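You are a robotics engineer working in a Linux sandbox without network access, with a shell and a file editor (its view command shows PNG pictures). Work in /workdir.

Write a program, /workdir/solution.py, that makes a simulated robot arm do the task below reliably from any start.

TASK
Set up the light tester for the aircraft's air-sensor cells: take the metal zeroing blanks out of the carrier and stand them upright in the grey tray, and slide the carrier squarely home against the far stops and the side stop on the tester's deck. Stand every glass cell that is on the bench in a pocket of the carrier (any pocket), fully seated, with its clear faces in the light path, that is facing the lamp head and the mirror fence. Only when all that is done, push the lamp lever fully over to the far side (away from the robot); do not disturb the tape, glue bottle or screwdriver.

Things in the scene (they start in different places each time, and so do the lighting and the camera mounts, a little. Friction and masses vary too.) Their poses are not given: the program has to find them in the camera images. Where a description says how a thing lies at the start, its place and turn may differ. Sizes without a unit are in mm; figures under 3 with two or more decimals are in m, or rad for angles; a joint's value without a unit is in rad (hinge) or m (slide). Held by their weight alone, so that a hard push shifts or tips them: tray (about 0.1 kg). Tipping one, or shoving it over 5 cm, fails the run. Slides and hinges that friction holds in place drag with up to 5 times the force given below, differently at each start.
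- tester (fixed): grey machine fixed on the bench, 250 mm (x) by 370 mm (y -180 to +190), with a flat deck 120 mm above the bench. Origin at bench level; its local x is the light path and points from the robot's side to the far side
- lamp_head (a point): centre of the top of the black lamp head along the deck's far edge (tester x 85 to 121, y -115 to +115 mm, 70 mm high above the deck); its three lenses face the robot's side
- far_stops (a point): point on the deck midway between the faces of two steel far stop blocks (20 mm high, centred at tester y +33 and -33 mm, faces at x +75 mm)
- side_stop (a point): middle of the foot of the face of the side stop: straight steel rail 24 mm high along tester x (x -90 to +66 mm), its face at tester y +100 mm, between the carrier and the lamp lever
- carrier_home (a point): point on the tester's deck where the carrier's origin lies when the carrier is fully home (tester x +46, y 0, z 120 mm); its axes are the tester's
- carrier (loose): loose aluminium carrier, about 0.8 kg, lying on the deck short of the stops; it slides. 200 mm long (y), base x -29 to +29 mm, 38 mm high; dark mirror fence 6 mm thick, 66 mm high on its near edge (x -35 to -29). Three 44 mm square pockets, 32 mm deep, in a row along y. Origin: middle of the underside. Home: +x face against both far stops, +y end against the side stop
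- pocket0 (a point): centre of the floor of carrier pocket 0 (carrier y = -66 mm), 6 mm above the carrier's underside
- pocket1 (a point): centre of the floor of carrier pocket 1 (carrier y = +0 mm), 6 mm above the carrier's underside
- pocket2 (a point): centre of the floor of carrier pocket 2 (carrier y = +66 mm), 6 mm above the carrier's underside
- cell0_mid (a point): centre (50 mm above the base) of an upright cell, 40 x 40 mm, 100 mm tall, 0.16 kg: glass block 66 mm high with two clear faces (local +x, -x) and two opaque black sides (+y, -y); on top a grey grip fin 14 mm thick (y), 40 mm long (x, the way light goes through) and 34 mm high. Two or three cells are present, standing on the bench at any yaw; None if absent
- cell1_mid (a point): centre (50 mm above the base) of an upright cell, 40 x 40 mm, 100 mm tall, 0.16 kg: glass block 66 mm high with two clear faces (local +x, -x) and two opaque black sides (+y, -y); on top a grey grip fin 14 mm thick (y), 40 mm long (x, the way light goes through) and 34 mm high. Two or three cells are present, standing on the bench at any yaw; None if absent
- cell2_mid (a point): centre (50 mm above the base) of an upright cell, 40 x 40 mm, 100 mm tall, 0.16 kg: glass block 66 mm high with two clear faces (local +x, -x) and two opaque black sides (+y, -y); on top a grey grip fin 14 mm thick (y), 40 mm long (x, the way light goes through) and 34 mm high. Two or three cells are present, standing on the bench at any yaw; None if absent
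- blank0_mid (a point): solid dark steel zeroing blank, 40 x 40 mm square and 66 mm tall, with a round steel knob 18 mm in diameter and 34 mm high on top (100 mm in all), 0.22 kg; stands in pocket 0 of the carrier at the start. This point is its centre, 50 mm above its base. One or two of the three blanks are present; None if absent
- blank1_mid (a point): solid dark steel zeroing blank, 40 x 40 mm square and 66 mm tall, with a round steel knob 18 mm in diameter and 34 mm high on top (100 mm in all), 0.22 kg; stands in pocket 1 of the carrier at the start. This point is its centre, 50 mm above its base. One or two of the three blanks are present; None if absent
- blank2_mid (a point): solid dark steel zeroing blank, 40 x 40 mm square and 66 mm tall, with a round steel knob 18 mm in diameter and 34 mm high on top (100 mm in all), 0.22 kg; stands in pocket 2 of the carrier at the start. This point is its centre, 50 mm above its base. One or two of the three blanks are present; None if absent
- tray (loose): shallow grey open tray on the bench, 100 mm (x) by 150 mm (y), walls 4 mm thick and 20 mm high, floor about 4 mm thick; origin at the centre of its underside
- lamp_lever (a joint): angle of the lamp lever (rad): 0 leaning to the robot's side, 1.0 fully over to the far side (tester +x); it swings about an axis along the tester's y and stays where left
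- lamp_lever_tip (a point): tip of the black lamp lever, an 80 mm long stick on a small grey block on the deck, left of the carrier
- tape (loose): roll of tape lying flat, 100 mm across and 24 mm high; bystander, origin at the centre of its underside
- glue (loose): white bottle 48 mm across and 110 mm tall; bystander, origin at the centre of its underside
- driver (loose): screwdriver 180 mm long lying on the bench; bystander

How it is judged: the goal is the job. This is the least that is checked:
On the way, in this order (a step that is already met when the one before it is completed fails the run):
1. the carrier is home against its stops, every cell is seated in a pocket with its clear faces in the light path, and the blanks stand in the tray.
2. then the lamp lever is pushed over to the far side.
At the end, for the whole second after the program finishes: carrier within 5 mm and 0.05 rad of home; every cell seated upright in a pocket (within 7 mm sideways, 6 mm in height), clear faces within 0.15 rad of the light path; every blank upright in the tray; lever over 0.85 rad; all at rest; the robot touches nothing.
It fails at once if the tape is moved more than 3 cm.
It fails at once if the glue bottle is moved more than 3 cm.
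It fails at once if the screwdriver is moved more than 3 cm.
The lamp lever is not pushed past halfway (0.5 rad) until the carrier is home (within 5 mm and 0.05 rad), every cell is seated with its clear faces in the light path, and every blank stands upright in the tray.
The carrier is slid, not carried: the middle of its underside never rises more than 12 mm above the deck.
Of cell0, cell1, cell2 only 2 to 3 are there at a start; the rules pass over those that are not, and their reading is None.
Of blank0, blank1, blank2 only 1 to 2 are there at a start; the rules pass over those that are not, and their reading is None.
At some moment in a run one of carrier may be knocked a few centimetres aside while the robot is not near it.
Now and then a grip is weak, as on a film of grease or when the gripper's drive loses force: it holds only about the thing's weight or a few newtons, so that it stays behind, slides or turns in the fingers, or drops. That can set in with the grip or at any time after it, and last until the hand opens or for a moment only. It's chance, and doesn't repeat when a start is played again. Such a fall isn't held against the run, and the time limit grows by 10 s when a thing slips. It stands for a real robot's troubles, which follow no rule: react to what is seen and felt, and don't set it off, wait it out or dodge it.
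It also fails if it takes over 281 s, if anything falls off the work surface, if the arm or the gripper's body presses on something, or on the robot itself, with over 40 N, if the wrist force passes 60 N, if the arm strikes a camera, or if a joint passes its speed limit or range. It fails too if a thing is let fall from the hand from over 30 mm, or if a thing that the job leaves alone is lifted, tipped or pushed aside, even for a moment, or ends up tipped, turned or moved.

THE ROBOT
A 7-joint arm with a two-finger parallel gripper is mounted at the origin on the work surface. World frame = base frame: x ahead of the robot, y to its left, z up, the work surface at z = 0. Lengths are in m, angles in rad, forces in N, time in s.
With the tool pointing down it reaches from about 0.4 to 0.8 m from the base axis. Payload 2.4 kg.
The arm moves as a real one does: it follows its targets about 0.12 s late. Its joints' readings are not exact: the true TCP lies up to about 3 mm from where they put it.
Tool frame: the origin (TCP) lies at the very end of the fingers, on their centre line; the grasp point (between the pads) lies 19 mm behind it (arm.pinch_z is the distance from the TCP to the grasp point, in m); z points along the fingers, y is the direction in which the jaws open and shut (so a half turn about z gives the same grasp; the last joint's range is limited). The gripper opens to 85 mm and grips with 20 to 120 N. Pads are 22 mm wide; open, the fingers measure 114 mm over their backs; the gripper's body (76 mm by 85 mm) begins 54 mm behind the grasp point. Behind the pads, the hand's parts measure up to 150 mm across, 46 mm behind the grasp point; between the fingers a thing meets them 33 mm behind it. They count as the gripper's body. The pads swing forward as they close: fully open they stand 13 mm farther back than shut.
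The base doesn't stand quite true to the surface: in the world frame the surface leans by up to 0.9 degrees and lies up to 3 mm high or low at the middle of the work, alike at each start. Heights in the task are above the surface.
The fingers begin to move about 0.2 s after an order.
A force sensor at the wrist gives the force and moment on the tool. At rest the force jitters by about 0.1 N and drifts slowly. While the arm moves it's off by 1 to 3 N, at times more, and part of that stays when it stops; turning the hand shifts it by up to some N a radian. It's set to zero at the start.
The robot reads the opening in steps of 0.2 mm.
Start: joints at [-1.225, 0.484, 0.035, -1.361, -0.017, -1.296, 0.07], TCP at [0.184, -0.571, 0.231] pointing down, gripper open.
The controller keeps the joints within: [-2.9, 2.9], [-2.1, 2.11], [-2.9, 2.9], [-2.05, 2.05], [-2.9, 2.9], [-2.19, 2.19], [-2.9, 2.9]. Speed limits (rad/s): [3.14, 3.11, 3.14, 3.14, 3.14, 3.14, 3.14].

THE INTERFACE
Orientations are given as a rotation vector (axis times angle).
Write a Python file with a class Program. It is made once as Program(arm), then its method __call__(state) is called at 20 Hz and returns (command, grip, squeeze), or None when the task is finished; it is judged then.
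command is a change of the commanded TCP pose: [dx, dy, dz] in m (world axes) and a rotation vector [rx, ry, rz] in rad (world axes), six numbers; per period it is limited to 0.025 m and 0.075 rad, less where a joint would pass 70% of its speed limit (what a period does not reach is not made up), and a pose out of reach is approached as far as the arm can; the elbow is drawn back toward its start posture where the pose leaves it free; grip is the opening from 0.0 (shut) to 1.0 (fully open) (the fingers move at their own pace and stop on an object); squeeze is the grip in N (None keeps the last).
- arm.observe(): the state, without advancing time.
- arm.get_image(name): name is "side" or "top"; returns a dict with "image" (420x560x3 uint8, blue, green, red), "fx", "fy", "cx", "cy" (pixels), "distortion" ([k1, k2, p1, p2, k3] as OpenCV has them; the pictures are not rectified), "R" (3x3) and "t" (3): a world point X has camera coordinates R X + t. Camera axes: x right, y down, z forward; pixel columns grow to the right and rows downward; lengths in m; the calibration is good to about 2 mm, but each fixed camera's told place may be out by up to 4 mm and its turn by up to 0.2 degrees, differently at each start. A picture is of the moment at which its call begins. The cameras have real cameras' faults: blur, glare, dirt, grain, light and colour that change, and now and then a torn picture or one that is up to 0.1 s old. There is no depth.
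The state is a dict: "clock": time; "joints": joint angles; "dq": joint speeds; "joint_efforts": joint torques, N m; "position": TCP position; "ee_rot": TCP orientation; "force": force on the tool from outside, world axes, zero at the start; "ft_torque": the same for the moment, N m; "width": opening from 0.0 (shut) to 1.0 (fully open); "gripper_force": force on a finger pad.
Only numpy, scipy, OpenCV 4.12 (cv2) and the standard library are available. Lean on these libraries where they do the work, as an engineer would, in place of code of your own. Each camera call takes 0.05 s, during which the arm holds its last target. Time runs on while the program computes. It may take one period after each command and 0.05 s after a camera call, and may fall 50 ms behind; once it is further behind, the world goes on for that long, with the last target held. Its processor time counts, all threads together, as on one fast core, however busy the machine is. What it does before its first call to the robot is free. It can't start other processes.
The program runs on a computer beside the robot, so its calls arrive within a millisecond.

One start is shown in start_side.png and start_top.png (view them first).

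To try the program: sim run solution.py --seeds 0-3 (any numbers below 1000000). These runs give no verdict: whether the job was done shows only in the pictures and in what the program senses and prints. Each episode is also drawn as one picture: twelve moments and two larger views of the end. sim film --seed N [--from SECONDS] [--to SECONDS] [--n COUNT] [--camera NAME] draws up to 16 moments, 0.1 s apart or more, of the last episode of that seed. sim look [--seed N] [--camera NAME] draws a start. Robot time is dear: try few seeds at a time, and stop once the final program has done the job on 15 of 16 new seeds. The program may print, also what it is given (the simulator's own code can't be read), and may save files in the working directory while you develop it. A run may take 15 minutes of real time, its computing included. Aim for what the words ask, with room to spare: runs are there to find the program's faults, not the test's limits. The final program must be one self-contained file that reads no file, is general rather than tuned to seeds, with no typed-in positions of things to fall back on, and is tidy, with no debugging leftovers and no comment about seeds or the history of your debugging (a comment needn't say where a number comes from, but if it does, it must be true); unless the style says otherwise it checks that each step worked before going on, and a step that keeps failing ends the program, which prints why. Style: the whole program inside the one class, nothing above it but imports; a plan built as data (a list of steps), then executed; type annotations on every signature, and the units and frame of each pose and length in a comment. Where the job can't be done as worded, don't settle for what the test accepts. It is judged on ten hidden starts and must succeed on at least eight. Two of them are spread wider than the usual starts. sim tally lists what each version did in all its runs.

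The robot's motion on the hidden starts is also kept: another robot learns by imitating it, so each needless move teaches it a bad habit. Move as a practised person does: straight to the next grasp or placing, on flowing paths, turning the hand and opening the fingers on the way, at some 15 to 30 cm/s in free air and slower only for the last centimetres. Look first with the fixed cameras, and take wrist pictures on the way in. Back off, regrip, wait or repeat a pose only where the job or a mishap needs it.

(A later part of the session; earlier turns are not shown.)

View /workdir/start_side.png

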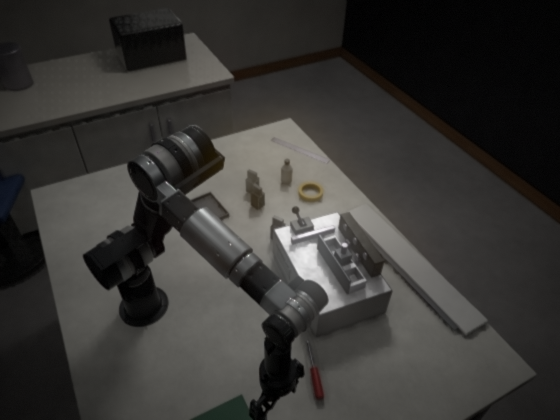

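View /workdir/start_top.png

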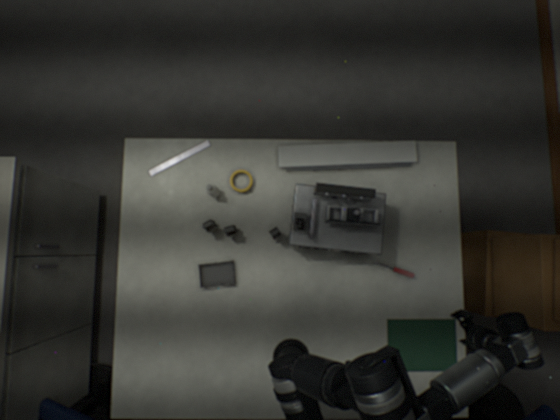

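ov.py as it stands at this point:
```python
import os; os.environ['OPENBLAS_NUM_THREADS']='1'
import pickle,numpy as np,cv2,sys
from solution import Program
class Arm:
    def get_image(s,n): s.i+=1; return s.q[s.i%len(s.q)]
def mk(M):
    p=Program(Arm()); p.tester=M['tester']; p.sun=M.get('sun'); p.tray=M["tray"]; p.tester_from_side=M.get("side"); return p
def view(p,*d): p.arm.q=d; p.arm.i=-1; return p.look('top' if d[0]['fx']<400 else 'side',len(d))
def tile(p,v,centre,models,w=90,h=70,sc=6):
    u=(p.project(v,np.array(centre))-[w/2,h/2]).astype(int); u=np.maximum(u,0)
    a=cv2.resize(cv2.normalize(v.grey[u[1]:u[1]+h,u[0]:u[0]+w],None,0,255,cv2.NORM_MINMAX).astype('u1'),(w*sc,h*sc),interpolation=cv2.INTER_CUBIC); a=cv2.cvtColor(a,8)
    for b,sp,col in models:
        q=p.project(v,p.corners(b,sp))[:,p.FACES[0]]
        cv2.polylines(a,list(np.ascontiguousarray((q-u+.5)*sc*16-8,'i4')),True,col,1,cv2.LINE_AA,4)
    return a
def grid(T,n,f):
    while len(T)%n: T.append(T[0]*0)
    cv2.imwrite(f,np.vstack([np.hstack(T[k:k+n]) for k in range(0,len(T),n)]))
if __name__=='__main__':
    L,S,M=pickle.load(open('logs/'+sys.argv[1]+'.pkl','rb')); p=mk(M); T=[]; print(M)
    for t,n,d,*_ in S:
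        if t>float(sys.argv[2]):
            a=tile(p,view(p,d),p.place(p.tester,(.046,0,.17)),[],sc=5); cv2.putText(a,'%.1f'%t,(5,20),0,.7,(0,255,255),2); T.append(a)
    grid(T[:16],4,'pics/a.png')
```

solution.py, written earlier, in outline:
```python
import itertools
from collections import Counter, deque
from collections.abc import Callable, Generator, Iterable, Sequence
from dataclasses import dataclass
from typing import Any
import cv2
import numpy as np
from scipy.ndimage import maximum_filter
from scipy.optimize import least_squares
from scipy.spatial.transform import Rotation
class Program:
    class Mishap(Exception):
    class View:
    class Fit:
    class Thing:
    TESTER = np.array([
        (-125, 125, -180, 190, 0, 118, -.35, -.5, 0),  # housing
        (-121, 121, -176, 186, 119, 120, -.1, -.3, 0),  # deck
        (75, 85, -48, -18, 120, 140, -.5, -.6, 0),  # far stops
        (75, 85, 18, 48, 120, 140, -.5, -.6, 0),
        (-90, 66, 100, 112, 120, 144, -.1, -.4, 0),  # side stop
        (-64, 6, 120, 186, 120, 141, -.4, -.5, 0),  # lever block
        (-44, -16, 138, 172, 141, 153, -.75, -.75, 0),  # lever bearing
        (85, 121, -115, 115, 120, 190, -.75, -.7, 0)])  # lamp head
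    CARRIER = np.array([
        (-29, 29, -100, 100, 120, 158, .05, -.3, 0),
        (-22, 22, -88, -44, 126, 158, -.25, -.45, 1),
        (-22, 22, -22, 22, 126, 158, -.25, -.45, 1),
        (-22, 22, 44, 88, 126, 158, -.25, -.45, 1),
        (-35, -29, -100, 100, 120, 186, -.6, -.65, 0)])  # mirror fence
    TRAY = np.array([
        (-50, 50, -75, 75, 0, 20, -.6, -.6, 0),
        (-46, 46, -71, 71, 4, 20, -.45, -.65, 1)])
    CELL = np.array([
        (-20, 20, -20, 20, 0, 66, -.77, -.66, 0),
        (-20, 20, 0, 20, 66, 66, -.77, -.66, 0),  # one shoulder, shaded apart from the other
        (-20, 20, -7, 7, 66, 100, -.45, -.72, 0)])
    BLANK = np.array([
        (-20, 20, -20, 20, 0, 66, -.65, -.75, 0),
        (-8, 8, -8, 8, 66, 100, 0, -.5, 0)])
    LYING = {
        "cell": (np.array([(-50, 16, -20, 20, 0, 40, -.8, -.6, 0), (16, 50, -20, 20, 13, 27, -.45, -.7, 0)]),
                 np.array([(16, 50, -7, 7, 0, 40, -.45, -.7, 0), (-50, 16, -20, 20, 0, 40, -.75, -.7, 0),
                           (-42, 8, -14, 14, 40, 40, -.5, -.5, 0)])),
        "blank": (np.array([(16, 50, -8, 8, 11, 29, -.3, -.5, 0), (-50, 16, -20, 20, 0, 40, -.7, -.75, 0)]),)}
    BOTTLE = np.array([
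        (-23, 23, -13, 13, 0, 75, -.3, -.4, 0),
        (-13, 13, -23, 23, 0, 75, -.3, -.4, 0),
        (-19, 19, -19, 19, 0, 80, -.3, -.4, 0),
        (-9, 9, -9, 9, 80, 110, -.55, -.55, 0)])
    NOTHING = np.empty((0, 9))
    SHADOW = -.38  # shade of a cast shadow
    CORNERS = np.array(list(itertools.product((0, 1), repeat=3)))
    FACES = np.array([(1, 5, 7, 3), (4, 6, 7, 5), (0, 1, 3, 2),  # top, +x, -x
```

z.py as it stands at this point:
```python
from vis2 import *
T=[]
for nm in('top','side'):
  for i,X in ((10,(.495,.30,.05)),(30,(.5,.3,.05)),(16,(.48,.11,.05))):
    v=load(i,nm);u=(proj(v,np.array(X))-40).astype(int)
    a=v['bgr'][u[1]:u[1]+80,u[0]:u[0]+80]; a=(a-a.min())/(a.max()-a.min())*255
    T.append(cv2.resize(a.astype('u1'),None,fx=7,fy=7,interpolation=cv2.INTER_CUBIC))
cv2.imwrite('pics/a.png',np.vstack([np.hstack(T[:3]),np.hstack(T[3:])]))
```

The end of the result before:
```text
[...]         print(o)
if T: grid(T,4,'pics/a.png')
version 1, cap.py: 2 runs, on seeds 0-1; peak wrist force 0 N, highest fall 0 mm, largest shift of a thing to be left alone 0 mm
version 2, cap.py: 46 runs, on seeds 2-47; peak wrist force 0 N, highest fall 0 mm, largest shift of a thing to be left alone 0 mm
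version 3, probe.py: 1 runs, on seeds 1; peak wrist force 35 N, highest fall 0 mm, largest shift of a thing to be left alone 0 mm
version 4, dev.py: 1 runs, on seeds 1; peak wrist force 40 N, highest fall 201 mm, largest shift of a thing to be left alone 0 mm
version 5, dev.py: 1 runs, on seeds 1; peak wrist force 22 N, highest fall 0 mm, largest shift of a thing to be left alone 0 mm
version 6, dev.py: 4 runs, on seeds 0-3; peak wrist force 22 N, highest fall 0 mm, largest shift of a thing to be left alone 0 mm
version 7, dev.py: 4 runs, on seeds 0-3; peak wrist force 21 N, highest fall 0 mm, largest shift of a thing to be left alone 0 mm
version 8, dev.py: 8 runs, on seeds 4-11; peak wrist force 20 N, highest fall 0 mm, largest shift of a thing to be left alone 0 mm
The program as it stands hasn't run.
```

```bash
cd /workdir && cat -n solution.py | sed -n '733,898p'; ls logs old data | head -100
```

View /workdir/start_side.png

View /workdir/start_top.png

```text
   733	
   734	    def carrier_model(self, pockets: Sequence[str | None]) -> np.ndarray:
   735	        """The carrier's boxes with the given things in its pockets."""
   736	        parts = [self.CARRIER[:-1]]
   737	        for kind, y in zip(pockets[::-1], self.POCKETS[::-1]):
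   738	            if kind:
   739	                boxes = self.moved(self.CELL if kind == "cell" else self.BLANK, y, self.POCKET_FLOOR)
   740	                boxes[0, 4] = self.POCKET_RIM * 1000
   741	                parts.append(boxes)
   742	        return np.concatenate(parts + [self.CARRIER[-1:]])
   743	
   744	    @staticmethod
   745	    def moved(boxes: np.ndarray, y: float, z: float) -> np.ndarray:
   746	        """A box model shifted by y and z (m) in its own frame."""
   747	        return boxes + 1000 * np.array((0, 0, y, y, z, z, 0, 0, 0))
   748	
   749	    def seen_as(self, view: View, spot: np.ndarray) -> np.ndarray:
   750	        """A spot as the camera of `view` has it."""
   751	        return spot + view.tester - self.tester
   752	
   753	    def match(self, view: View, boxes: np.ndarray, spot: np.ndarray, reach: int = 1) -> float:
   754	        """How well a view shows a model at `spot`, give or take `reach` pixels."""
   755	        return self.scan(view, boxes, [self.seen_as(view, spot)[:2]], reach, [spot[2]])[0][0]
   756	
   757	    def scan_carrier(self, view: View, pockets: Sequence[str | None]) -> tuple[float, np.ndarray]:
   758	        """The best (correlation, spot) of the carrier on the deck."""
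   759	        yaws = self.tester[2] + np.arange(-6, 7) * .07
   760	        score, spot = self.scan(view, self.carrier_model(pockets), [self.place(view.tester, (.005, -.03))], 20, yaws)[0]
   761	        return score, spot - view.tester + self.tester
   762	
   763	    def find_blanks(self, top: View) -> None:
   764	        """Finds the carrier and tells which of its pockets hold blanks."""
   765	        options = [p for p in itertools.product((None, "blank"), repeat=3) if 1 <= p.count("blank") <= 2]
   766	        found = [self.scan_carrier(top, pockets) for pockets in options]
   767	        best = int(np.argmax([score for score, _ in found]))
   768	        spot = self.fit(top, self.carrier_model(options[best]), found[best][1]).spot
   769	        # A blank's knob is bright against its shoulders.
   770	        ring = [(x, y, .192) for x in (-.015, 0, .015) for y in (-.015, 0, .015) if x or y]
   771	        points = np.array([(0, 0, .226)] + ring) + np.array([(0, y, 0) for y in self.POCKETS])[:, None]
   772	        pixels = self.project(top, self.place(spot, points)).astype(np.float32)
   773	        grey = np.log(cv2.remap(top.grey, pixels, None, cv2.INTER_LINEAR) + 1)
   774	        knob = grey[:, 0] - np.median(grey[:, 1:], axis=1)
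   775	        votes = [score + .15 * (knob - .45 * knob.max()) @ np.equal(pockets, "blank")
   776	                 for (score, _), pockets in zip(found, options)]
   777	        self.pockets = list(options[int(np.argmax(votes))])
   778	        self.carrier = self.fit_carrier(top, spot)
   779	
   780	    def fit_carrier(self, view: View, spot: np.ndarray) -> np.ndarray:
   781	        """Refines the carrier's spot in a view."""
   782	        fit = self.fit(view, self.carrier_model(self.pockets), self.seen_as(view, spot), self.sun,
   783	                       self.TESTER[2:], margin=4)
   784	        return fit.spot - view.tester + self.tester
   785	
   786	    def knocked_to(self, views: Sequence[View]) -> np.ndarray | None:
   787	        """The carrier's rough spot, if the views show it plainly elsewhere than it should be."""
   788	        def support(spot: np.ndarray, reach: int) -> float:
   789	            return sum(self.match(view, self.carrier_model(self.pockets), spot, reach) for view in views) / len(views)
   790	
   791	        here = support(self.carrier, 1)
   792	        if here > .35:
   793	            return None
   794	        spots = [self.scan_carrier(view, self.pockets)[1] for view in views]
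   795	        score, spot = max(((support(spot, 1), spot) for spot in spots), key=lambda entry: entry[0])
   796	        return spot if score > max(1.5 * here, .2) else None
   797	
   798	    def glance(self) -> bool:
   799	        """One picture, from the camera the arm does not block; True if the carrier has been knocked."""
   800	        blocks_side = self.relative(self.carrier, self.pose()[:3])[1] < -.1
   801	        return self.knocked_to([self.look("top" if blocks_side else "side", 1)]) is not None
   802	
   803	    def see_carrier(self) -> None:
   804	        """Follows the carrier. Where it was felt counts for more than a picture that nearly agrees."""
   805	        views = [self.look("top", 1), self.look("side", 1)]
   806	        spot = self.knocked_to(views)
   807	        if spot is None and (self.homed or "cell" in self.pockets):
   808	            return
   809	        spot = self.carrier if spot is None else spot
   810	        # Cells hide much of the carrier from above, so the side view then has its say too.
   811	        weights = [self.match(view, self.carrier_model(self.pockets), spot) ** 2 + 1e-6 for view in views]
   812	        if "cell" not in self.pockets and weights[0] > .1:
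   813	            views, weights = views[:1], weights[:1]
   814	        self.carrier = np.average([self.fit_carrier(view, spot) for view in views], axis=0, weights=weights)
   815	        self.homed = False
   816	
   817	    def find_lost(self, carrier_in_sight: bool) -> bool:
   818	        """Looks for the lost thing in the pockets, and standing or lying round its last place."""
   819	        if carrier_in_sight:
   820	            self.see_carrier()
   821	        top, side, kind = self.look("top", 3), self.look("side", 1), self.lost.kind
   822	        upright = self.CELL if kind == "cell" else self.BLANK
   823	        pockets = [np.r_[self.place(self.carrier, (0, y)), self.carrier[2]] for y in self.POCKETS]
   824	        known = [thing.spot for thing in self.loose] + self.in_tray + [p for p, k in zip(pockets, self.pockets) if k]
   825	
   826	        def ground_at(spot: np.ndarray) -> float:
   827	            if (abs(self.relative(self.carrier, spot)[:2]) < (.035, .1)).all():
   828	                return self.POCKET_RIM
   829	            return self.DECK if self.near_tester(spot[:2], 0) else 0.
   830	
   831	        steps = (-.2, -.1, 0, .1, .2)
   832	        tiles = [self.lost.spot[:2] + step for step in itertools.product(steps, steps)]
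   833	        candidates = []
   834	        for boxes in (upright, *self.LYING[kind]):
   835	            lying = boxes is not upright
   836	            for ground in (0., self.DECK) + (() if lying else (self.POCKET_RIM,)):
   837	                model = self.moved(boxes, 0, ground)
   838	                centres = [tile for tile in tiles if not ground or self.near_tester(tile, .05)]
   839	                for score, spot in self.scan(top, model, centres, 14, np.arange(24 if lying else 12) * np.pi / 12,
   840	                                             count=12, apart=.02, sun=self.sun):
   841	                    if score > .3 and ground_at(spot) == ground and all(
   842	                            np.hypot(*(spot[:2] - other[:2])) > .045 for other in known):
   843	                        candidates.append((model, self.Thing(kind, spot, ground, lying)))
   844	        rated = []
   845	        for model, thing in candidates:
   846	            score = self.match(top, model, thing.spot)
   847	            left_behind = not thing.lying and np.hypot(*(thing.spot - self.origin.spot)[:2]) < .04
   848	            if left_behind or self.match(self.first_view, model, thing.spot) < .6 * score:
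   849	                fit = self.fit(top, model, thing.spot, self.sun, self.TESTER[2:] if thing.ground else self.TESTER[[0, 5, 7]])
   850	                thing.spot = fit.spot
   851	                rated.append((self.match(top, model, fit.spot) + fit.likeness / 2 + self.match(side, model, fit.spot, 2) / 2, thing))
   852	        rated.sort(key=lambda entry: -entry[0])
   853	        print("lost", [(round(r, 2), t.spot.round(3), t.ground, t.lying) for r, t in rated[:3]])
   854	
   855	        for i in (i for i in range(3) if carrier_in_sight and self.pockets[i] is None):
   856	            options = [self.pockets, self.pockets[:i] + [kind] + self.pockets[i + 1:]]
   857	            empty, filled = (sum(self.match(view, self.carrier_model(option), self.carrier) for view in (top, side))
   858	                             for option in options)
   859	            print("pocket", i, round(empty, 2), round(filled, 2))
   860	            if filled > empty + .03 and not (rated and rated[0][1].ground == self.POCKET_RIM and rated[0][0] > 1.6):
   861	                self.pockets = options[1]
   862	                return True
   863	        if not rated or rated[0][0] < 1.3:
   864	            return False
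   865	        thing = rated[0][1]
   866	        if (abs(self.relative(self.tray, thing.spot)[:2]) < (.04, .065)).all():
   867	            thing.ground = self.TRAY_FLOOR
   868	        if kind == "blank" and thing.ground == self.TRAY_FLOOR and not thing.lying:
   869	            self.in_tray.append(thing.spot)
   870	        else:
   871	            self.loose.insert(0, thing)
   872	        return True
   873	
   874	    def clear_patch(self) -> np.ndarray:
   875	        """A bare spot of bench within easy reach. Its yaw points along the circle round the robot's
   876	        base, to a side that is bare too, where there is room for the leaning hand."""
   877	        clutter = cv2.GaussianBlur((self.first_view.detail ** 2).sum(2), (0, 0), 7)
   878	        standing = [thing.spot[:2] for thing in self.loose] + [self.tray[:2]]
   879	
   880	        def cost(patch: np.ndarray) -> float:
   881	            lane = self.place(patch, [(x, 0, 0) for x in (-.04, 0, .02, .1, .2)])
   882	            columns, rows = np.clip(self.project(self.first_view, lane), 0, np.subtract(clutter.shape[::-1], 1)).astype(int).T
   883	            blocked = self.near_tester(lane[:, :2], .09).any() or any(
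   884	                np.linalg.norm(lane[:, :2] - other, axis=1).min() < .13 for other in standing)
   885	            return float(clutter[rows, columns].max() + blocked)
   886	
   887	        return min((np.r_[self.turned((radius, 0), bearing), bearing + side]
   888	                    for radius in (.5, .56, .62, .68) for bearing in np.arange(-1.1, 1.2, .1)
   889	                    for side in (-np.pi / 2, np.pi / 2)), key=cost)
   890	
   891	    def cell_model(self, yaw: float) -> np.ndarray:
   892	        """The cell's boxes, with the fin's shadow on the shoulder away from the light."""
   893	        boxes = self.CELL.copy()
   894	        if self.sun is not None:
   895	            boxes[:2, 6] += np.clip(.3 * self.turned(self.sun, -yaw)[1], -.16, .16) * np.array((1, -1))
   896	        return boxes
   897	
   898	    def find_cells(self, top: View, side: View) -> list[np.ndarray]:
data:
big.pkl
probe.pkl
s0.pkl
s1.pkl
s10.pkl
s11.pkl
s12.pkl
s13.pkl
s14.pkl
s15.pkl
s16.pkl
s17.pkl
s18.pkl
s19.pkl
s2.pkl
s20.pkl
s21.pkl
s22.pkl
s23.pkl
s24.pkl
s25.pkl
s26.pkl
s27.pkl
s28.pkl
s29.pkl
s3.pkl
s30.pkl
s31.pkl
s32.pkl
s33.pkl
s34.pkl
s35.pkl
s36.pkl
s37.pkl
s38.pkl
s39.pkl
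s4.pkl
s40.pkl
s41.pkl
s42.pkl
s43.pkl
s44.pkl
s45.pkl
s46.pkl
s47.pkl
s5.pkl
s6.pkl
s7.pkl
s8.pkl
s9.pkl
tester.npy

logs:
22851_146.pkl
22851_157.pkl
22851_596.pkl
22851_713.pkl
22893_857.pkl
22901_640.pkl
22910_965.pkl
22917_644.pkl

old:
22648_141.pkl
22648_162.pkl
22648_330.pkl
22648_4.pkl
```

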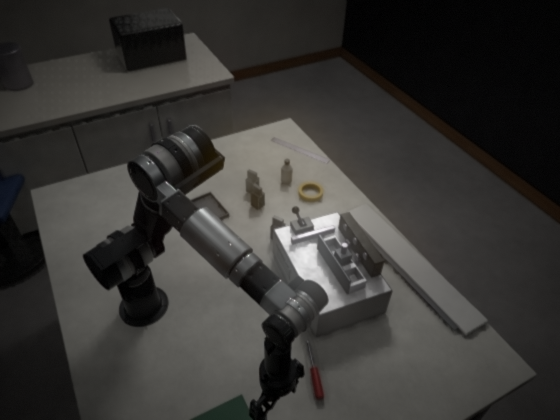

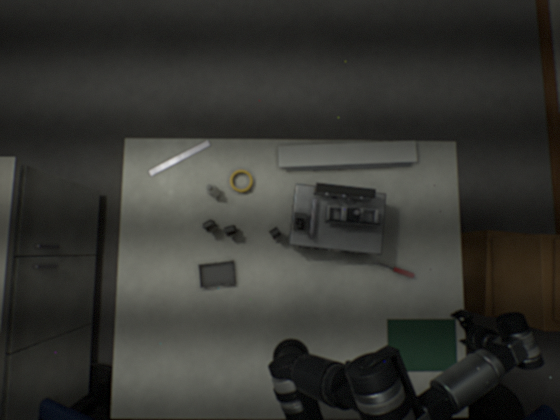

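```bash
cd /workdir && cat > off.py <<'E'
import os; os.environ['OPENBLAS_NUM_THREADS']='1'
import pickle,time,sys,numpy as np,glob
from multiprocessing import Pool
from solution import Program
class Arm:
    def __init__(s,i): s.d=pickle.load(open(f'data/s{i}.pkl','rb')); s.n=0
    def get_image(s,n): s.n+=1; return s.d[n][s.n%len(s.d[n])]
B=pickle.load(open('data/big.pkl','rb'))
N3={0,1,4,6,8,10,12,17,23,25,31,37,38,40,41,45,47}
def one(i):
    p=Program(Arm(i)); t=time.time(); p.survey(); t=time.time()-t
    o='%2d %.1fs '%(i,t)
    o+='dT%s dC%s dY%s '%tuple(((a-b)*1000).round().astype(int) for a,b in((p.tester,B[i][0]),(p.carrier,B[i][1]),(p.tray,B[i][3])))
    if tuple(int(y*1000) for y,k in zip(p.POCKETS,p.pockets) if k)!=B[i][2]: o+='BLANKS? '
    if len(p.loose)!=2+(i in N3): o+='COUNT? '
    r=getattr(p,'rated',[])
    return o+str(len(p.loose))+''.join(' |%.2f u%.2f b%.2f'%(r[0],*r[2:4]) for r in r[:5]), dict(rated=r,tester=p.tester,side=p.tester_from_side,sun=p.sun,tray=p.tray,cells=[t.spot for t in p.loose],carrier=p.carrier,pockets=p.pockets)
if __name__=='__main__':
    R=Pool(4).map(one,range(48)); print('\n'.join(r[0] for r in R)); pickle.dump([r[1] for r in R],open('data/off.pkl','wb'))
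E
python3 off.py; python3 -c "
import pickle;d=pickle.load(open('data/s3.pkl','rb'));print({k:len(v) if hasattr(v,'__len__') else v for k,v in d.items()})"
```

```text
 0 2.3s dT[1 0 1] dC[ 2  0 -1] dY[ 0  0 -1] 3 |2.72 u0.74 b0.43 |2.68 u0.60 b0.45 |2.65 u0.48 b0.26 |1.76 u0.13 b0.22 |1.75 u0.22 b0.21
 1 2.3s dT[1 0 0] dC[ 2  0 -1] dY[0 0 0] 3 |2.75 u0.66 b0.40 |2.71 u0.83 b0.54 |2.66 u0.77 b0.48 |1.65 u0.20 b0.20
 2 2.3s dT[  2  11 -10] dC[ 2  0 -1] dY[ 0  0 -3] 2 |2.80 u0.66 b0.49 |2.64 u0.74 b0.59 |2.03 u0.03 b0.20 |1.93 u0.19 b0.18 |1.81 u0.00 b0.24
 3 2.3s dT[1 0 1] dC[ 2  0 -1] dY[ 0  0 -1] 2 |2.78 u0.65 b0.33 |2.68 u0.50 b0.37 |2.07 u0.08 b0.25 |1.85 u0.10 b0.19 |1.82 u0.00 b0.25
 4 2.1s dT[1 0 1] dC[2 0 0] dY[0 0 2] 3 |2.79 u0.30 b0.23 |2.65 u0.43 b0.35 |2.63 u0.69 b0.43 |2.13 u0.70 b0.59 |1.18 u0.15 b0.35
 5 2.2s dT[1 0 0] dC[2 0 4] dY[ 0  0 -1] 2 |2.79 u0.24 b0.27 |2.56 u0.72 b0.41 |2.04 u0.09 b0.18 |1.85 u0.26 b0.22 |1.76 u0.12 b0.32
 6 2.2s dT[1 0 0] dC[2 0 1] dY[0 0 0] 3 |2.68 u0.76 b0.45 |2.64 u0.61 b0.50 |2.61 u0.78 b0.38 |2.05 u0.35 b0.37 |1.71 u0.21 b0.29
 7 2.3s dT[1 0 0] dC[ 1  1 -1] dY[ 0  0 -1] 2 |2.73 u0.57 b0.48 |2.60 u0.54 b0.51 |2.17 u0.07 b0.24 |1.74 u0.14 b0.20 |1.66 u0.05 b0.24
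 8 2.2s dT[1 0 2] dC[2 0 1] dY[ 0  0 -1] 3 |2.72 u0.79 b0.47 |2.65 u0.35 b0.28 |2.62 u0.83 b0.50 |1.97 u0.10 b0.35 |1.72 u0.27 b0.21
 9 2.3s dT[1 0 1] dC[2 0 0] dY[ 0  0 -1] 2 |2.56 u0.74 b0.44 |2.30 u0.24 b0.28 |1.93 u0.24 b0.45 |1.86 u0.00 b0.12 |1.80 u0.12 b0.31
10 2.3s dT[1 0 0] dC[2 0 1] dY[ 0  0 -1] 3 |2.74 u0.46 b0.37 |2.44 u0.52 b0.45 |2.29 u0.10 b0.10 |2.02 u0.62 b0.42 |1.95 u0.08 b0.33
11 2.2s dT[1 0 0] dC[2 0 0] dY[ 0  0 -4] 2 |2.76 u0.65 b0.42 |2.70 u0.58 b0.39 |2.05 u0.19 b0.25 |1.95 u0.30 b0.33 |1.80 u0.24 b0.18
12 2.2s dT[1 0 1] dC[2 0 1] dY[ 0  0 -2] 3 |2.59 u0.79 b0.43 |2.44 u0.74 b0.46 |2.43 u0.80 b0.53 |2.32 u0.14 b0.28 |2.05 u0.18 b0.48
13 2.1s dT[1 0 2] dC[ 2  0 -2] dY[ 0  0 -2] 2 |2.76 u0.11 b0.30 |2.70 u0.82 b0.54 |2.22 u0.03 b0.16 |1.94 u0.14 b0.19 |1.82 u0.10 b0.28
14 2.1s dT[1 0 1] dC[ 1  0 -2] dY[0 0 0] 2 |2.76 u0.75 b0.32 |2.72 u0.32 b0.32 |1.90 u0.24 b0.38 |1.82 u0.20 b0.16 |1.72 u0.02 b0.17
15 2.4s dT[1 0 0] dC[1 0 0] dY[ 0  0 -1] 2 |2.76 u0.76 b0.45 |2.66 u0.80 b0.53 |1.85 u0.10 b0.16 |1.83 u0.02 b0.16 |1.61 u0.10 b0.20
16 2.1s dT[ 1 -2  3] dC[ 2  0 -1] dY[ 0  0 -1] 2 |2.82 u0.75 b0.38 |2.69 u0.61 b0.43 |1.93 u0.37 b0.23 |1.78 u0.11 b0.14 |1.74 u0.13 b0.33
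17 2.2s dT[1 0 1] dC[ 2  0 -2] dY[ 0  0 -1] 3 |2.75 u0.87 b0.38 |2.72 u0.48 b0.44 |2.66 u0.83 b0.60 |1.86 u0.06 b0.16 |1.84 u0.23 b0.38
18 2.4s dT[1 0 0] dC[ 1  0 -1] dY[ 0  0 -2] 2 |2.61 u0.66 b0.46 |2.60 u0.27 b0.25 |1.79 u0.14 b0.00 |1.65 u0.15 b0.19 |1.60 u0.15 b0.12
19 2.1s dT[1 0 2] dC[ 2  0 -1] dY[ 0  0 -1] 2 |2.67 u0.80 b0.57 |2.54 u0.73 b0.39 |1.93 u0.18 b0.35 |1.92 u0.12 b0.44 |1.72 u0.09 b0.25
20 2.1s dT[1 0 1] dC[2 0 0] dY[0 0 1] 2 |2.72 u0.76 b0.47 |2.48 u0.28 b0.33 |2.26 u0.17 b0.07 |2.07 u0.16 b0.17 |1.90 u0.21 b0.17
21 2.3s dT[1 1 0] dC[2 0 1] dY[ 0  0 -1] 2 |2.75 u0.62 b0.42 |2.73 u0.73 b0.44 |2.07 u0.49 b0.68 |1.93 u0.15 b0.22 |1.87 u0.20 b0.23
22 2.2s dT[1 0 1] dC[2 0 1] dY[0 0 0] COUNT? 3 |2.73 u0.81 b0.52 |2.60 u0.92 b0.40 |2.24 u0.58 b0.57 |1.89 u0.12 b0.32 |1.79 u0.16 b0.26
23 2.1s dT[1 0 1] dC[ 2  0 -2] dY[ 0  0 -2] 3 |2.78 u0.61 b0.33 |2.72 u0.71 b0.37 |2.56 u0.22 b0.31 |1.83 u0.09 b0.24 |1.75 u0.28 b0.29
24 2.1s dT[1 0 1] dC[ 2  0 -3] dY[ 0  0 -2] 2 |2.79 u0.38 b0.19 |2.78 u0.82 b0.57 |2.03 u0.07 b0.17 |1.94 u0.32 b0.37 |1.68 u0.34 b0.49
25 2.1s dT[1 0 0] dC[2 0 1] dY[0 0 1] 3 |2.81 u0.56 b0.26 |2.81 u0.71 b0.32 |2.70 u0.68 b0.31 |2.15 u0.16 b0.39 |1.74 u0.24 b0.30
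26 2.2s dT[ 1 -1  2] dC[ 2  0 -1] dY[ 0  0 -2] 2 |2.71 u0.27 b0.35 |2.50 u0.78 b0.59 |2.20 u0.19 b0.25 |1.88 u0.57 b0.67 |1.85 u0.19 b0.19
27 2.2s dT[1 0 4] dC[2 0 4] dY[0 0 0] 2 |2.81 u0.76 b0.37 |2.49 u0.80 b0.58 |1.83 u0.25 b0.27 |1.82 u0.04 b0.17 |1.68 u0.10 b0.27
28 2.1s dT[1 0 1] dC[2 0 0] dY[0 0 1] COUNT? 3 |2.76 u0.45 b0.36 |2.69 u0.68 b0.41 |2.22 u0.69 b0.62 |1.62 u0.24 b0.24
29 2.2s dT[1 0 0] dC[1 0 3] dY[0 0 0] 2 |2.64 u0.81 b0.61 |2.52 u0.71 b0.46 |1.98 u0.00 b0.20 |1.83 u0.19 b0.38 |1.79 u0.35 b0.24
30 2.2s dT[1 0 1] dC[2 0 1] dY[ 0  0 -1] 2 |2.76 u0.70 b0.38 |2.34 u0.70 b0.48 |1.85 u0.00 b0.13 |1.85 u0.24 b0.35 |1.83 u0.10 b0.17
31 2.1s dT[1 0 0] dC[ 2  0 -3] dY[ 0  0 -2] 3 |2.73 u0.48 b0.44 |2.70 u0.57 b0.31 |2.62 u0.38 b0.29 |2.07 u0.11 b0.18 |1.58 u0.12 b0.20
32 2.2s dT[1 0 1] dC[2 0 0] dY[0 0 0] 2 |2.77 u0.79 b0.58 |2.32 u0.61 b0.59 |1.95 u0.30 b0.24 |1.91 u0.16 b0.36 |1.85 u0.16 b0.64
33 2.2s dT[1 0 1] dC[ 1  0 -2] dY[ 0  0 -1] 2 |2.74 u0.52 b0.30 |2.71 u0.79 b0.62 |2.17 u0.10 b0.17 |1.78 u0.00 b0.21 |1.77 u0.16 b0.30
34 2.1s dT[1 0 1] dC[ 1  0 -2] dY[ 0  0 -1] 2 |2.71 u0.90 b0.38 |2.52 u0.43 b0.36 |1.89 u0.13 b0.17 |1.78 u0.18 b0.15 |1.70 u0.22 b0.44
35 2.4s dT[ 1  0 -1] dC[ 1  0 -1] dY[ 0  0 -2] 2 |2.80 u0.57 b0.48 |2.67 u0.67 b0.49 |2.13 u0.17 b0.21 |1.86 u0.08 b0.31 |1.80 u0.00 b0.20
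36 2.4s dT[1 0 2] dC[ 2  0 -2] dY[ 0  0 -2] 2 |2.73 u0.82 b0.43 |2.73 u0.68 b0.33 |1.81 u0.18 b0.14 |1.73 u0.17 b0.23 |1.65 u0.05 b0.22
37 2.3s dT[1 2 2] dC[1 0 1] dY[ 0  0 -2] 3 |2.67 u0.52 b0.27 |2.56 u0.83 b0.40 |2.43 u0.71 b0.43 |1.83 u0.00 b0.23 |1.81 u0.00 b0.30
38 2.2s dT[1 0 1] dC[ 2  1 -6] dY[0 0 1] 3 |2.73 u0.73 b0.39 |2.70 u0.78 b0.35 |2.59 u0.79 b0.45 |1.99 u0.26 b0.27 |1.82 u0.22 b0.26
39 2.3s dT[ 1 -1 -5] dC[1 0 5] dY[2 0 3] 2 |2.82 u0.80 b0.53 |2.51 u0.51 b0.33 |2.10 u0.27 b0.34 |1.96 u0.14 b0.15 |1.90 u0.04 b0.15
40 2.2s dT[1 0 1] dC[2 0 0] dY[0 0 0] 3 |2.70 u0.45 b0.35 |2.60 u0.73 b0.40 |2.58 u0.68 b0.47 |2.14 u0.17 b0.30 |1.93 u0.13 b0.19
41 2.2s dT[1 0 2] dC[ 2  0 -3] dY[ 0  0 -1] 3 |2.73 u0.77 b0.49 |2.67 u0.17 b0.22 |2.67 u0.35 b0.34 |1.80 u0.15 b0.36 |1.77 u0.25 b0.17
42 2.3s dT[1 0 3] dC[ 1  0 -1] dY[ 0  0 -2] 2 |2.74 u0.54 b0.38 |2.72 u0.51 b0.30 |1.95 u0.00 b0.15 |1.88 u0.08 b0.11 |1.77 u0.26 b0.27
43 2.2s dT[1 0 1] dC[2 1 1] dY[ 0  0 -1] 2 |2.78 u0.73 b0.30 |2.77 u0.77 b0.47 |2.06 u0.07 b0.19 |1.74 u0.11 b0.19 |1.64 u0.24 b0.30
44 2.2s dT[1 0 1] dC[ 1  0 -2] dY[0 0 0] 2 |2.69 u0.41 b0.28 |2.59 u0.72 b0.50 |1.79 u0.24 b0.27 |1.75 u0.12 b0.28 |1.71 u0.21 b0.20
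45 2.4s dT[1 0 1] dC[2 0 1] dY[ 0  0 -2] 3 |2.77 u0.74 b0.57 |2.77 u0.67 b0.34 |2.70 u0.80 b0.47 |2.32 u0.75 b0.59 |1.45 u0.04 b0.34
46 2.4s dT[1 0 1] dC[ 2  0 -1] dY[0 0 9] 2 |2.78 u0.65 b0.41 |2.57 u0.79 b0.54 |2.12 u0.05 b0.40 |1.71 u0.23 b0.30 |1.69 u0.25 b0.00
47 2.1s dT[1 0 1] dC[2 0 4] dY[ 0  0 -1] 3 |2.73 u0.81 b0.56 |2.65 u0.73 b0.44 |2.64 u0.66 b0.39 |2.26 u0.36 b0.50 |1.28 u0.10 b0.18
{'st': 10, 'top': 6, 'side': 6}
```

```bash
cd /workdir && cat > m2.py <<'E'
from ov import *
O=pickle.load(open('data/off.pkl','rb'))
C=[(4,3),(21,2),(22,2),(26,3),(28,2),(45,3),(47,3),(32,4),(10,3),(9,1),(30,1),(32,1),(12,2),(37,2),(20,1),(27,1)]
T=[]
for i,k in C:
    d=pickle.load(open(f'data/s{i}.pkl','rb')); M=O[i]; p=mk(M); sp=M['rated'][k][1]; t=[]
    for n in('top','side'):
        v=view(p,*d[n]); s=d[n][0]; K=np.array(((s["fx"], 0, s["cx"]), (0, s["fy"], s["cy"]), (0, 0, 1)))
        im=np.mean([q['image'] for q in d[n]],0).astype('f4'); im=cv2.undistort(im,K,np.array(s['distortion']))
        u=(p.project(v,np.r_[sp[:2],.05])-20).astype(int); a=im[u[1]:u[1]+40,u[0]:u[0]+40]; a=np.clip(a*200/np.percentile(a,90),0,255).astype('u1')
        t.append(cv2.resize(a,(180,180),interpolation=cv2.INTER_CUBIC))
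    a=np.hstack(t); cv2.putText(a,str(i),(3,15),0,.5,(0,0,255),1); T.append(a)
grid(T,4,'pics/a.png')
E
python3 m2.py
```

View /workdir/pics/a.png

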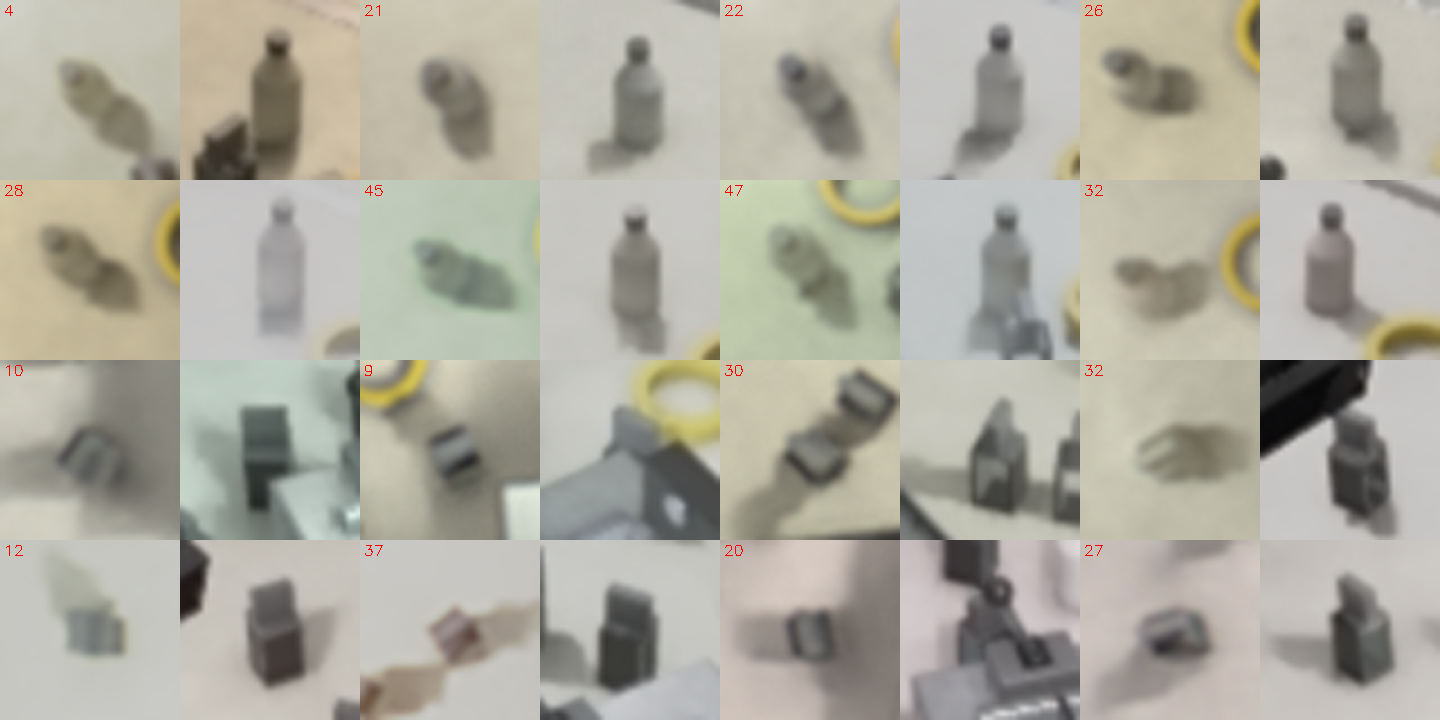

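```bash
cd /workdir && cat > m3.py <<'E'
from ov import *
from scipy.optimize import minimize
O=pickle.load(open('data/off.pkl','rb'))
C=[(4,3),(21,2),(22,2),(26,3),(28,2),(45,3),(47,3),(32,4)]
V={}
for i in range(48):
    d=pickle.load(open(f'data/s{i}.pkl','rb')); p=mk(O[i]); V[i]=(p,view(p,*d['side'][:2]),view(p,*d['top']))
def model(q):
    r1,z1,t1,s1,r2,z2,t2,s2,r3,z3,z4,t3,s3=q
    return np.array([(-a*r,a*r,-b*r,b*r,z0,zz,t/100,s/100,0) for r,z0,zz,t,s in((r1,0,z1,t1,s1),(r2,z1,z2,t2,s2),(r3,z3,z4,t3,s3)) for a,b in((.95,.45),(.45,.95),(.77,.77))])
def sc(q): return [V[i][0].scan(V[i][1],model(q),[O[i]['rated'][k][1][:2]],7,[0.])[0][0] for i,k in C]
q=np.array([24,72,-30,-35,14,90,-25,-35,10,95,115,-35,-65.])
print(np.round(sc(q),2))
r=minimize(lambda q:-np.mean(sc(q)),q,method='Powell',options=dict(maxfev=900,xtol=.3),bounds=[(x-14,x+14) if abs(x)>20 else (x-6,x+6) for x in q]); q=r.x.round(); print(q,np.round(sc(q),2))
for i in range(48):
    p,s,t=V[i]; m=model(q)
    tiles=[(x,y) for x in np.arange(.3,.9,.13) for y in np.arange(-.6,.7,.13)]
    b=p.scan(s,m,tiles,22,[0.],count=2,apart=.06)
    print(i,[(round(x,2),(y[:2]*1e3).round().tolist()) for x,y in b],''.join(' |%.2f u%.2f b%.2f'%(r[0],r[2],p.scan(s,m,[r[1][:2]],7,[0.])[0][0]) for r in O[i]['rated'][:4]))
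E
python3 m3.py
```

```text
[0.68 0.8  0.7  0.77 0.71 0.69 0.62 0.75]
[ 20.  76. -26. -36.  12.  95. -12. -35.   8.  96. 115. -31. -67.] [0.83 0.86 0.84 0.8  0.79 0.84 0.73 0.84]
0 [(0.72, [711.0, 314.0]), (0.61, [465.0, 425.0])]  |2.72 u0.74 b0.55 |2.68 u0.60 b0.44 |2.65 u0.48 b0.40 |1.76 u0.13 b0.27
1 [(0.65, [518.0, 391.0]), (0.62, [371.0, 596.0])]  |2.75 u0.66 b0.55 |2.71 u0.83 b0.51 |2.66 u0.77 b0.66 |1.65 u0.20 b0.20
2 [(0.81, [766.0, 296.0]), (0.59, [377.0, 579.0])]  |2.80 u0.66 b0.58 |2.64 u0.74 b0.53 |2.03 u0.03 b0.26 |1.93 u0.19 b0.19
3 [(0.48, [476.0, 668.0]), (0.48, [425.0, 80.0])]  |2.78 u0.65 b0.49 |2.68 u0.50 b0.35 |2.07 u0.08 b0.34 |1.85 u0.10 b0.19
4 [(0.85, [721.0, 315.0]), (0.54, [218.0, 522.0])]  |2.79 u0.30 b0.25 |2.65 u0.43 b0.35 |2.63 u0.69 b0.37 |2.13 u0.70 b0.83
5 [(0.65, [727.0, 330.0]), (0.59, [208.0, 524.0])]  |2.79 u0.24 b0.30 |2.56 u0.72 b0.50 |2.04 u0.09 b0.23 |1.85 u0.26 b0.21
6 [(0.65, [207.0, 537.0]), (0.63, [728.0, 294.0])]  |2.68 u0.76 b0.55 |2.64 u0.61 b0.48 |2.61 u0.78 b0.51 |2.05 u0.35 b0.63
7 [(0.7, [721.0, 321.0]), (0.61, [345.0, 591.0])]  |2.73 u0.57 b0.46 |2.60 u0.54 b0.49 |2.17 u0.07 b0.23 |1.74 u0.14 b0.21
8 [(0.66, [494.0, 379.0]), (0.59, [726.0, 343.0])]  |2.72 u0.79 b0.58 |2.65 u0.35 b0.30 |2.62 u0.83 b0.66 |1.97 u0.10 b0.35
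9 [(0.63, [553.0, 234.0]), (0.63, [345.0, 575.0])]  |2.56 u0.74 b0.64 |2.30 u0.24 b0.38 |1.93 u0.24 b0.26 |1.86 u0.00 b0.12
10 [(0.6, [202.0, 507.0]), (0.59, [374.0, 579.0])]  |2.74 u0.46 b0.29 |2.44 u0.52 b0.42 |2.29 u0.10 b0.12 |2.02 u0.62 b0.47
11 [(0.64, [703.0, 353.0]), (0.58, [340.0, 587.0])]  |2.76 u0.65 b0.57 |2.70 u0.58 b0.35 |2.05 u0.19 b0.27 |1.95 u0.30 b0.29
12 [(0.6, [420.0, 191.0]), (0.57, [489.0, 651.0])]  |2.59 u0.79 b0.58 |2.44 u0.74 b0.41 |2.43 u0.80 b0.51 |2.32 u0.14 b0.28
13 [(0.81, [730.0, 347.0]), (0.62, [481.0, 327.0])]  |2.76 u0.11 b0.33 |2.70 u0.82 b0.60 |2.22 u0.03 b0.14 |1.94 u0.14 b0.19
14 [(0.66, [753.0, 274.0]), (0.56, [200.0, 532.0])]  |2.76 u0.75 b0.46 |2.72 u0.32 b0.22 |1.90 u0.24 b0.37 |1.82 u0.20 b0.15
15 [(0.63, [713.0, 299.0]), (0.59, [470.0, 409.0])]  |2.76 u0.76 b0.56 |2.66 u0.80 b0.44 |1.85 u0.10 b0.19 |1.83 u0.02 b0.16
16 [(0.65, [652.0, 281.0]), (0.62, [355.0, 641.0])]  |2.82 u0.75 b0.66 |2.69 u0.61 b0.33 |1.93 u0.37 b0.28 |1.78 u0.11 b0.11
17 [(0.78, [671.0, 333.0]), (0.62, [591.0, 285.0])]  |2.75 u0.87 b0.60 |2.72 u0.48 b0.43 |2.66 u0.83 b0.60 |1.86 u0.06 b0.23
18 [(0.61, [375.0, 593.0]), (0.54, [199.0, 523.0])]  |2.61 u0.66 b0.40 |2.60 u0.27 b0.32 |1.79 u0.14 b0.00 |1.65 u0.15 b0.23
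19 [(0.68, [548.0, 416.0]), (0.57, [574.0, 124.0])]  |2.67 u0.80 b0.69 |2.54 u0.73 b0.57 |1.93 u0.18 b0.35 |1.92 u0.12 b0.27
20 [(0.62, [370.0, 612.0]), (0.58, [677.0, -56.0])]  |2.72 u0.76 b0.47 |2.48 u0.28 b0.31 |2.26 u0.17 b0.12 |2.07 u0.16 b0.24
21 [(0.88, [696.0, 336.0]), (0.53, [515.0, 36.0])]  |2.75 u0.62 b0.41 |2.73 u0.73 b0.50 |2.07 u0.49 b0.86 |1.93 u0.15 b0.24
22 [(0.83, [716.0, 320.0]), (0.6, [570.0, 341.0])]  |2.73 u0.81 b0.44 |2.60 u0.92 b0.56 |2.24 u0.58 b0.84 |1.89 u0.12 b0.27
23 [(0.6, [370.0, 593.0]), (0.58, [198.0, 518.0])]  |2.78 u0.61 b0.53 |2.72 u0.71 b0.51 |2.56 u0.22 b0.33 |1.83 u0.09 b0.31
24 [(0.7, [727.0, 370.0]), (0.6, [216.0, 556.0])]  |2.79 u0.38 b0.19 |2.78 u0.82 b0.54 |2.03 u0.07 b0.16 |1.94 u0.32 b0.50
25 [(0.64, [382.0, 588.0]), (0.55, [204.0, 513.0])]  |2.81 u0.56 b0.38 |2.81 u0.71 b0.49 |2.70 u0.68 b0.53 |2.15 u0.16 b0.33
26 [(0.81, [712.0, 342.0]), (0.54, [492.0, 289.0])]  |2.71 u0.27 b0.38 |2.50 u0.78 b0.53 |2.20 u0.19 b0.27 |1.88 u0.57 b0.80
27 [(0.58, [360.0, 604.0]), (0.58, [701.0, 363.0])]  |2.81 u0.76 b0.57 |2.49 u0.80 b0.50 |1.83 u0.25 b0.20 |1.82 u0.04 b0.24
28 [(0.8, [752.0, 332.0]), (0.58, [432.0, 149.0])]  |2.76 u0.45 b0.40 |2.69 u0.68 b0.58 |2.22 u0.69 b0.79 |1.62 u0.24 b0.23
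29 [(0.57, [358.0, 613.0]), (0.56, [601.0, 321.0])]  |2.64 u0.81 b0.53 |2.52 u0.71 b0.48 |1.98 u0.00 b0.14 |1.83 u0.19 b0.37
30 [(0.6, [738.0, 371.0]), (0.59, [386.0, 604.0])]  |2.76 u0.70 b0.54 |2.34 u0.70 b0.54 |1.85 u0.00 b0.14 |1.85 u0.24 b0.58
31 [(0.55, [368.0, 589.0]), (0.55, [506.0, 251.0])]  |2.73 u0.48 b0.38 |2.70 u0.57 b0.49 |2.62 u0.38 b0.52 |2.07 u0.11 b0.25
32 [(0.85, [734.0, 327.0]), (0.62, [558.0, 277.0])]  |2.77 u0.79 b0.62 |2.32 u0.61 b0.43 |1.95 u0.30 b0.31 |1.91 u0.16 b0.38
33 [(0.59, [729.0, 305.0]), (0.59, [379.0, 623.0])]  |2.74 u0.52 b0.33 |2.71 u0.79 b0.54 |2.17 u0.10 b0.20 |1.78 u0.00 b0.22
34 [(0.64, [471.0, 338.0]), (0.55, [358.0, 639.0])]  |2.71 u0.90 b0.63 |2.52 u0.43 b0.34 |1.89 u0.13 b0.21 |1.78 u0.18 b0.21
35 [(0.61, [691.0, 296.0]), (0.57, [362.0, 613.0])]  |2.80 u0.57 b0.46 |2.67 u0.67 b0.36 |2.13 u0.17 b0.23 |1.86 u0.08 b0.22
36 [(0.72, [747.0, 288.0]), (0.6, [189.0, 513.0])]  |2.73 u0.82 b0.57 |2.73 u0.68 b0.48 |1.81 u0.18 b0.17 |1.73 u0.17 b0.20
37 [(0.75, [708.0, 348.0]), (0.58, [538.0, 236.0])]  |2.67 u0.52 b0.50 |2.56 u0.83 b0.58 |2.43 u0.71 b0.42 |1.83 u0.00 b0.20
38 [(0.63, [682.0, 329.0]), (0.57, [546.0, 382.0])]  |2.73 u0.73 b0.52 |2.70 u0.78 b0.45 |2.59 u0.79 b0.57 |1.99 u0.26 b0.25
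39 [(0.58, [371.0, 607.0]), (0.56, [200.0, 524.0])]  |2.82 u0.80 b0.41 |2.51 u0.51 b0.42 |2.10 u0.27 b0.38 |1.96 u0.14 b0.17
40 [(0.74, [738.0, 314.0]), (0.6, [382.0, 659.0])]  |2.70 u0.45 b0.42 |2.60 u0.73 b0.49 |2.58 u0.68 b0.43 |2.14 u0.17 b0.28
41 [(0.73, [752.0, 328.0]), (0.58, [211.0, 540.0])]  |2.73 u0.77 b0.48 |2.67 u0.17 b0.25 |2.67 u0.35 b0.45 |1.80 u0.15 b0.44
42 [(0.59, [723.0, 326.0]), (0.53, [388.0, 606.0])]  |2.74 u0.54 b0.48 |2.72 u0.51 b0.39 |1.95 u0.00 b0.16 |1.88 u0.08 b0.14
43 [(0.7, [725.0, 303.0]), (0.63, [382.0, 578.0])]  |2.78 u0.73 b0.46 |2.77 u0.77 b0.57 |2.06 u0.07 b0.24 |1.74 u0.11 b0.21
44 [(0.61, [342.0, 592.0]), (0.55, [729.0, 281.0])]  |2.69 u0.41 b0.33 |2.59 u0.72 b0.45 |1.79 u0.24 b0.28 |1.75 u0.12 b0.26
45 [(0.85, [711.0, 298.0]), (0.6, [382.0, 615.0])]  |2.77 u0.74 b0.45 |2.77 u0.67 b0.50 |2.70 u0.80 b0.48 |2.32 u0.75 b0.84
46 [(0.64, [349.0, 612.0]), (0.53, [577.0, 393.0])]  |2.78 u0.65 b0.40 |2.57 u0.79 b0.51 |2.12 u0.05 b0.37 |1.71 u0.23 b0.33
47 [(0.77, [718.0, 290.0]), (0.65, [367.0, 625.0])]  |2.73 u0.81 b0.49 |2.65 u0.73 b0.54 |2.64 u0.66 b0.45 |2.26 u0.36 b0.73
```

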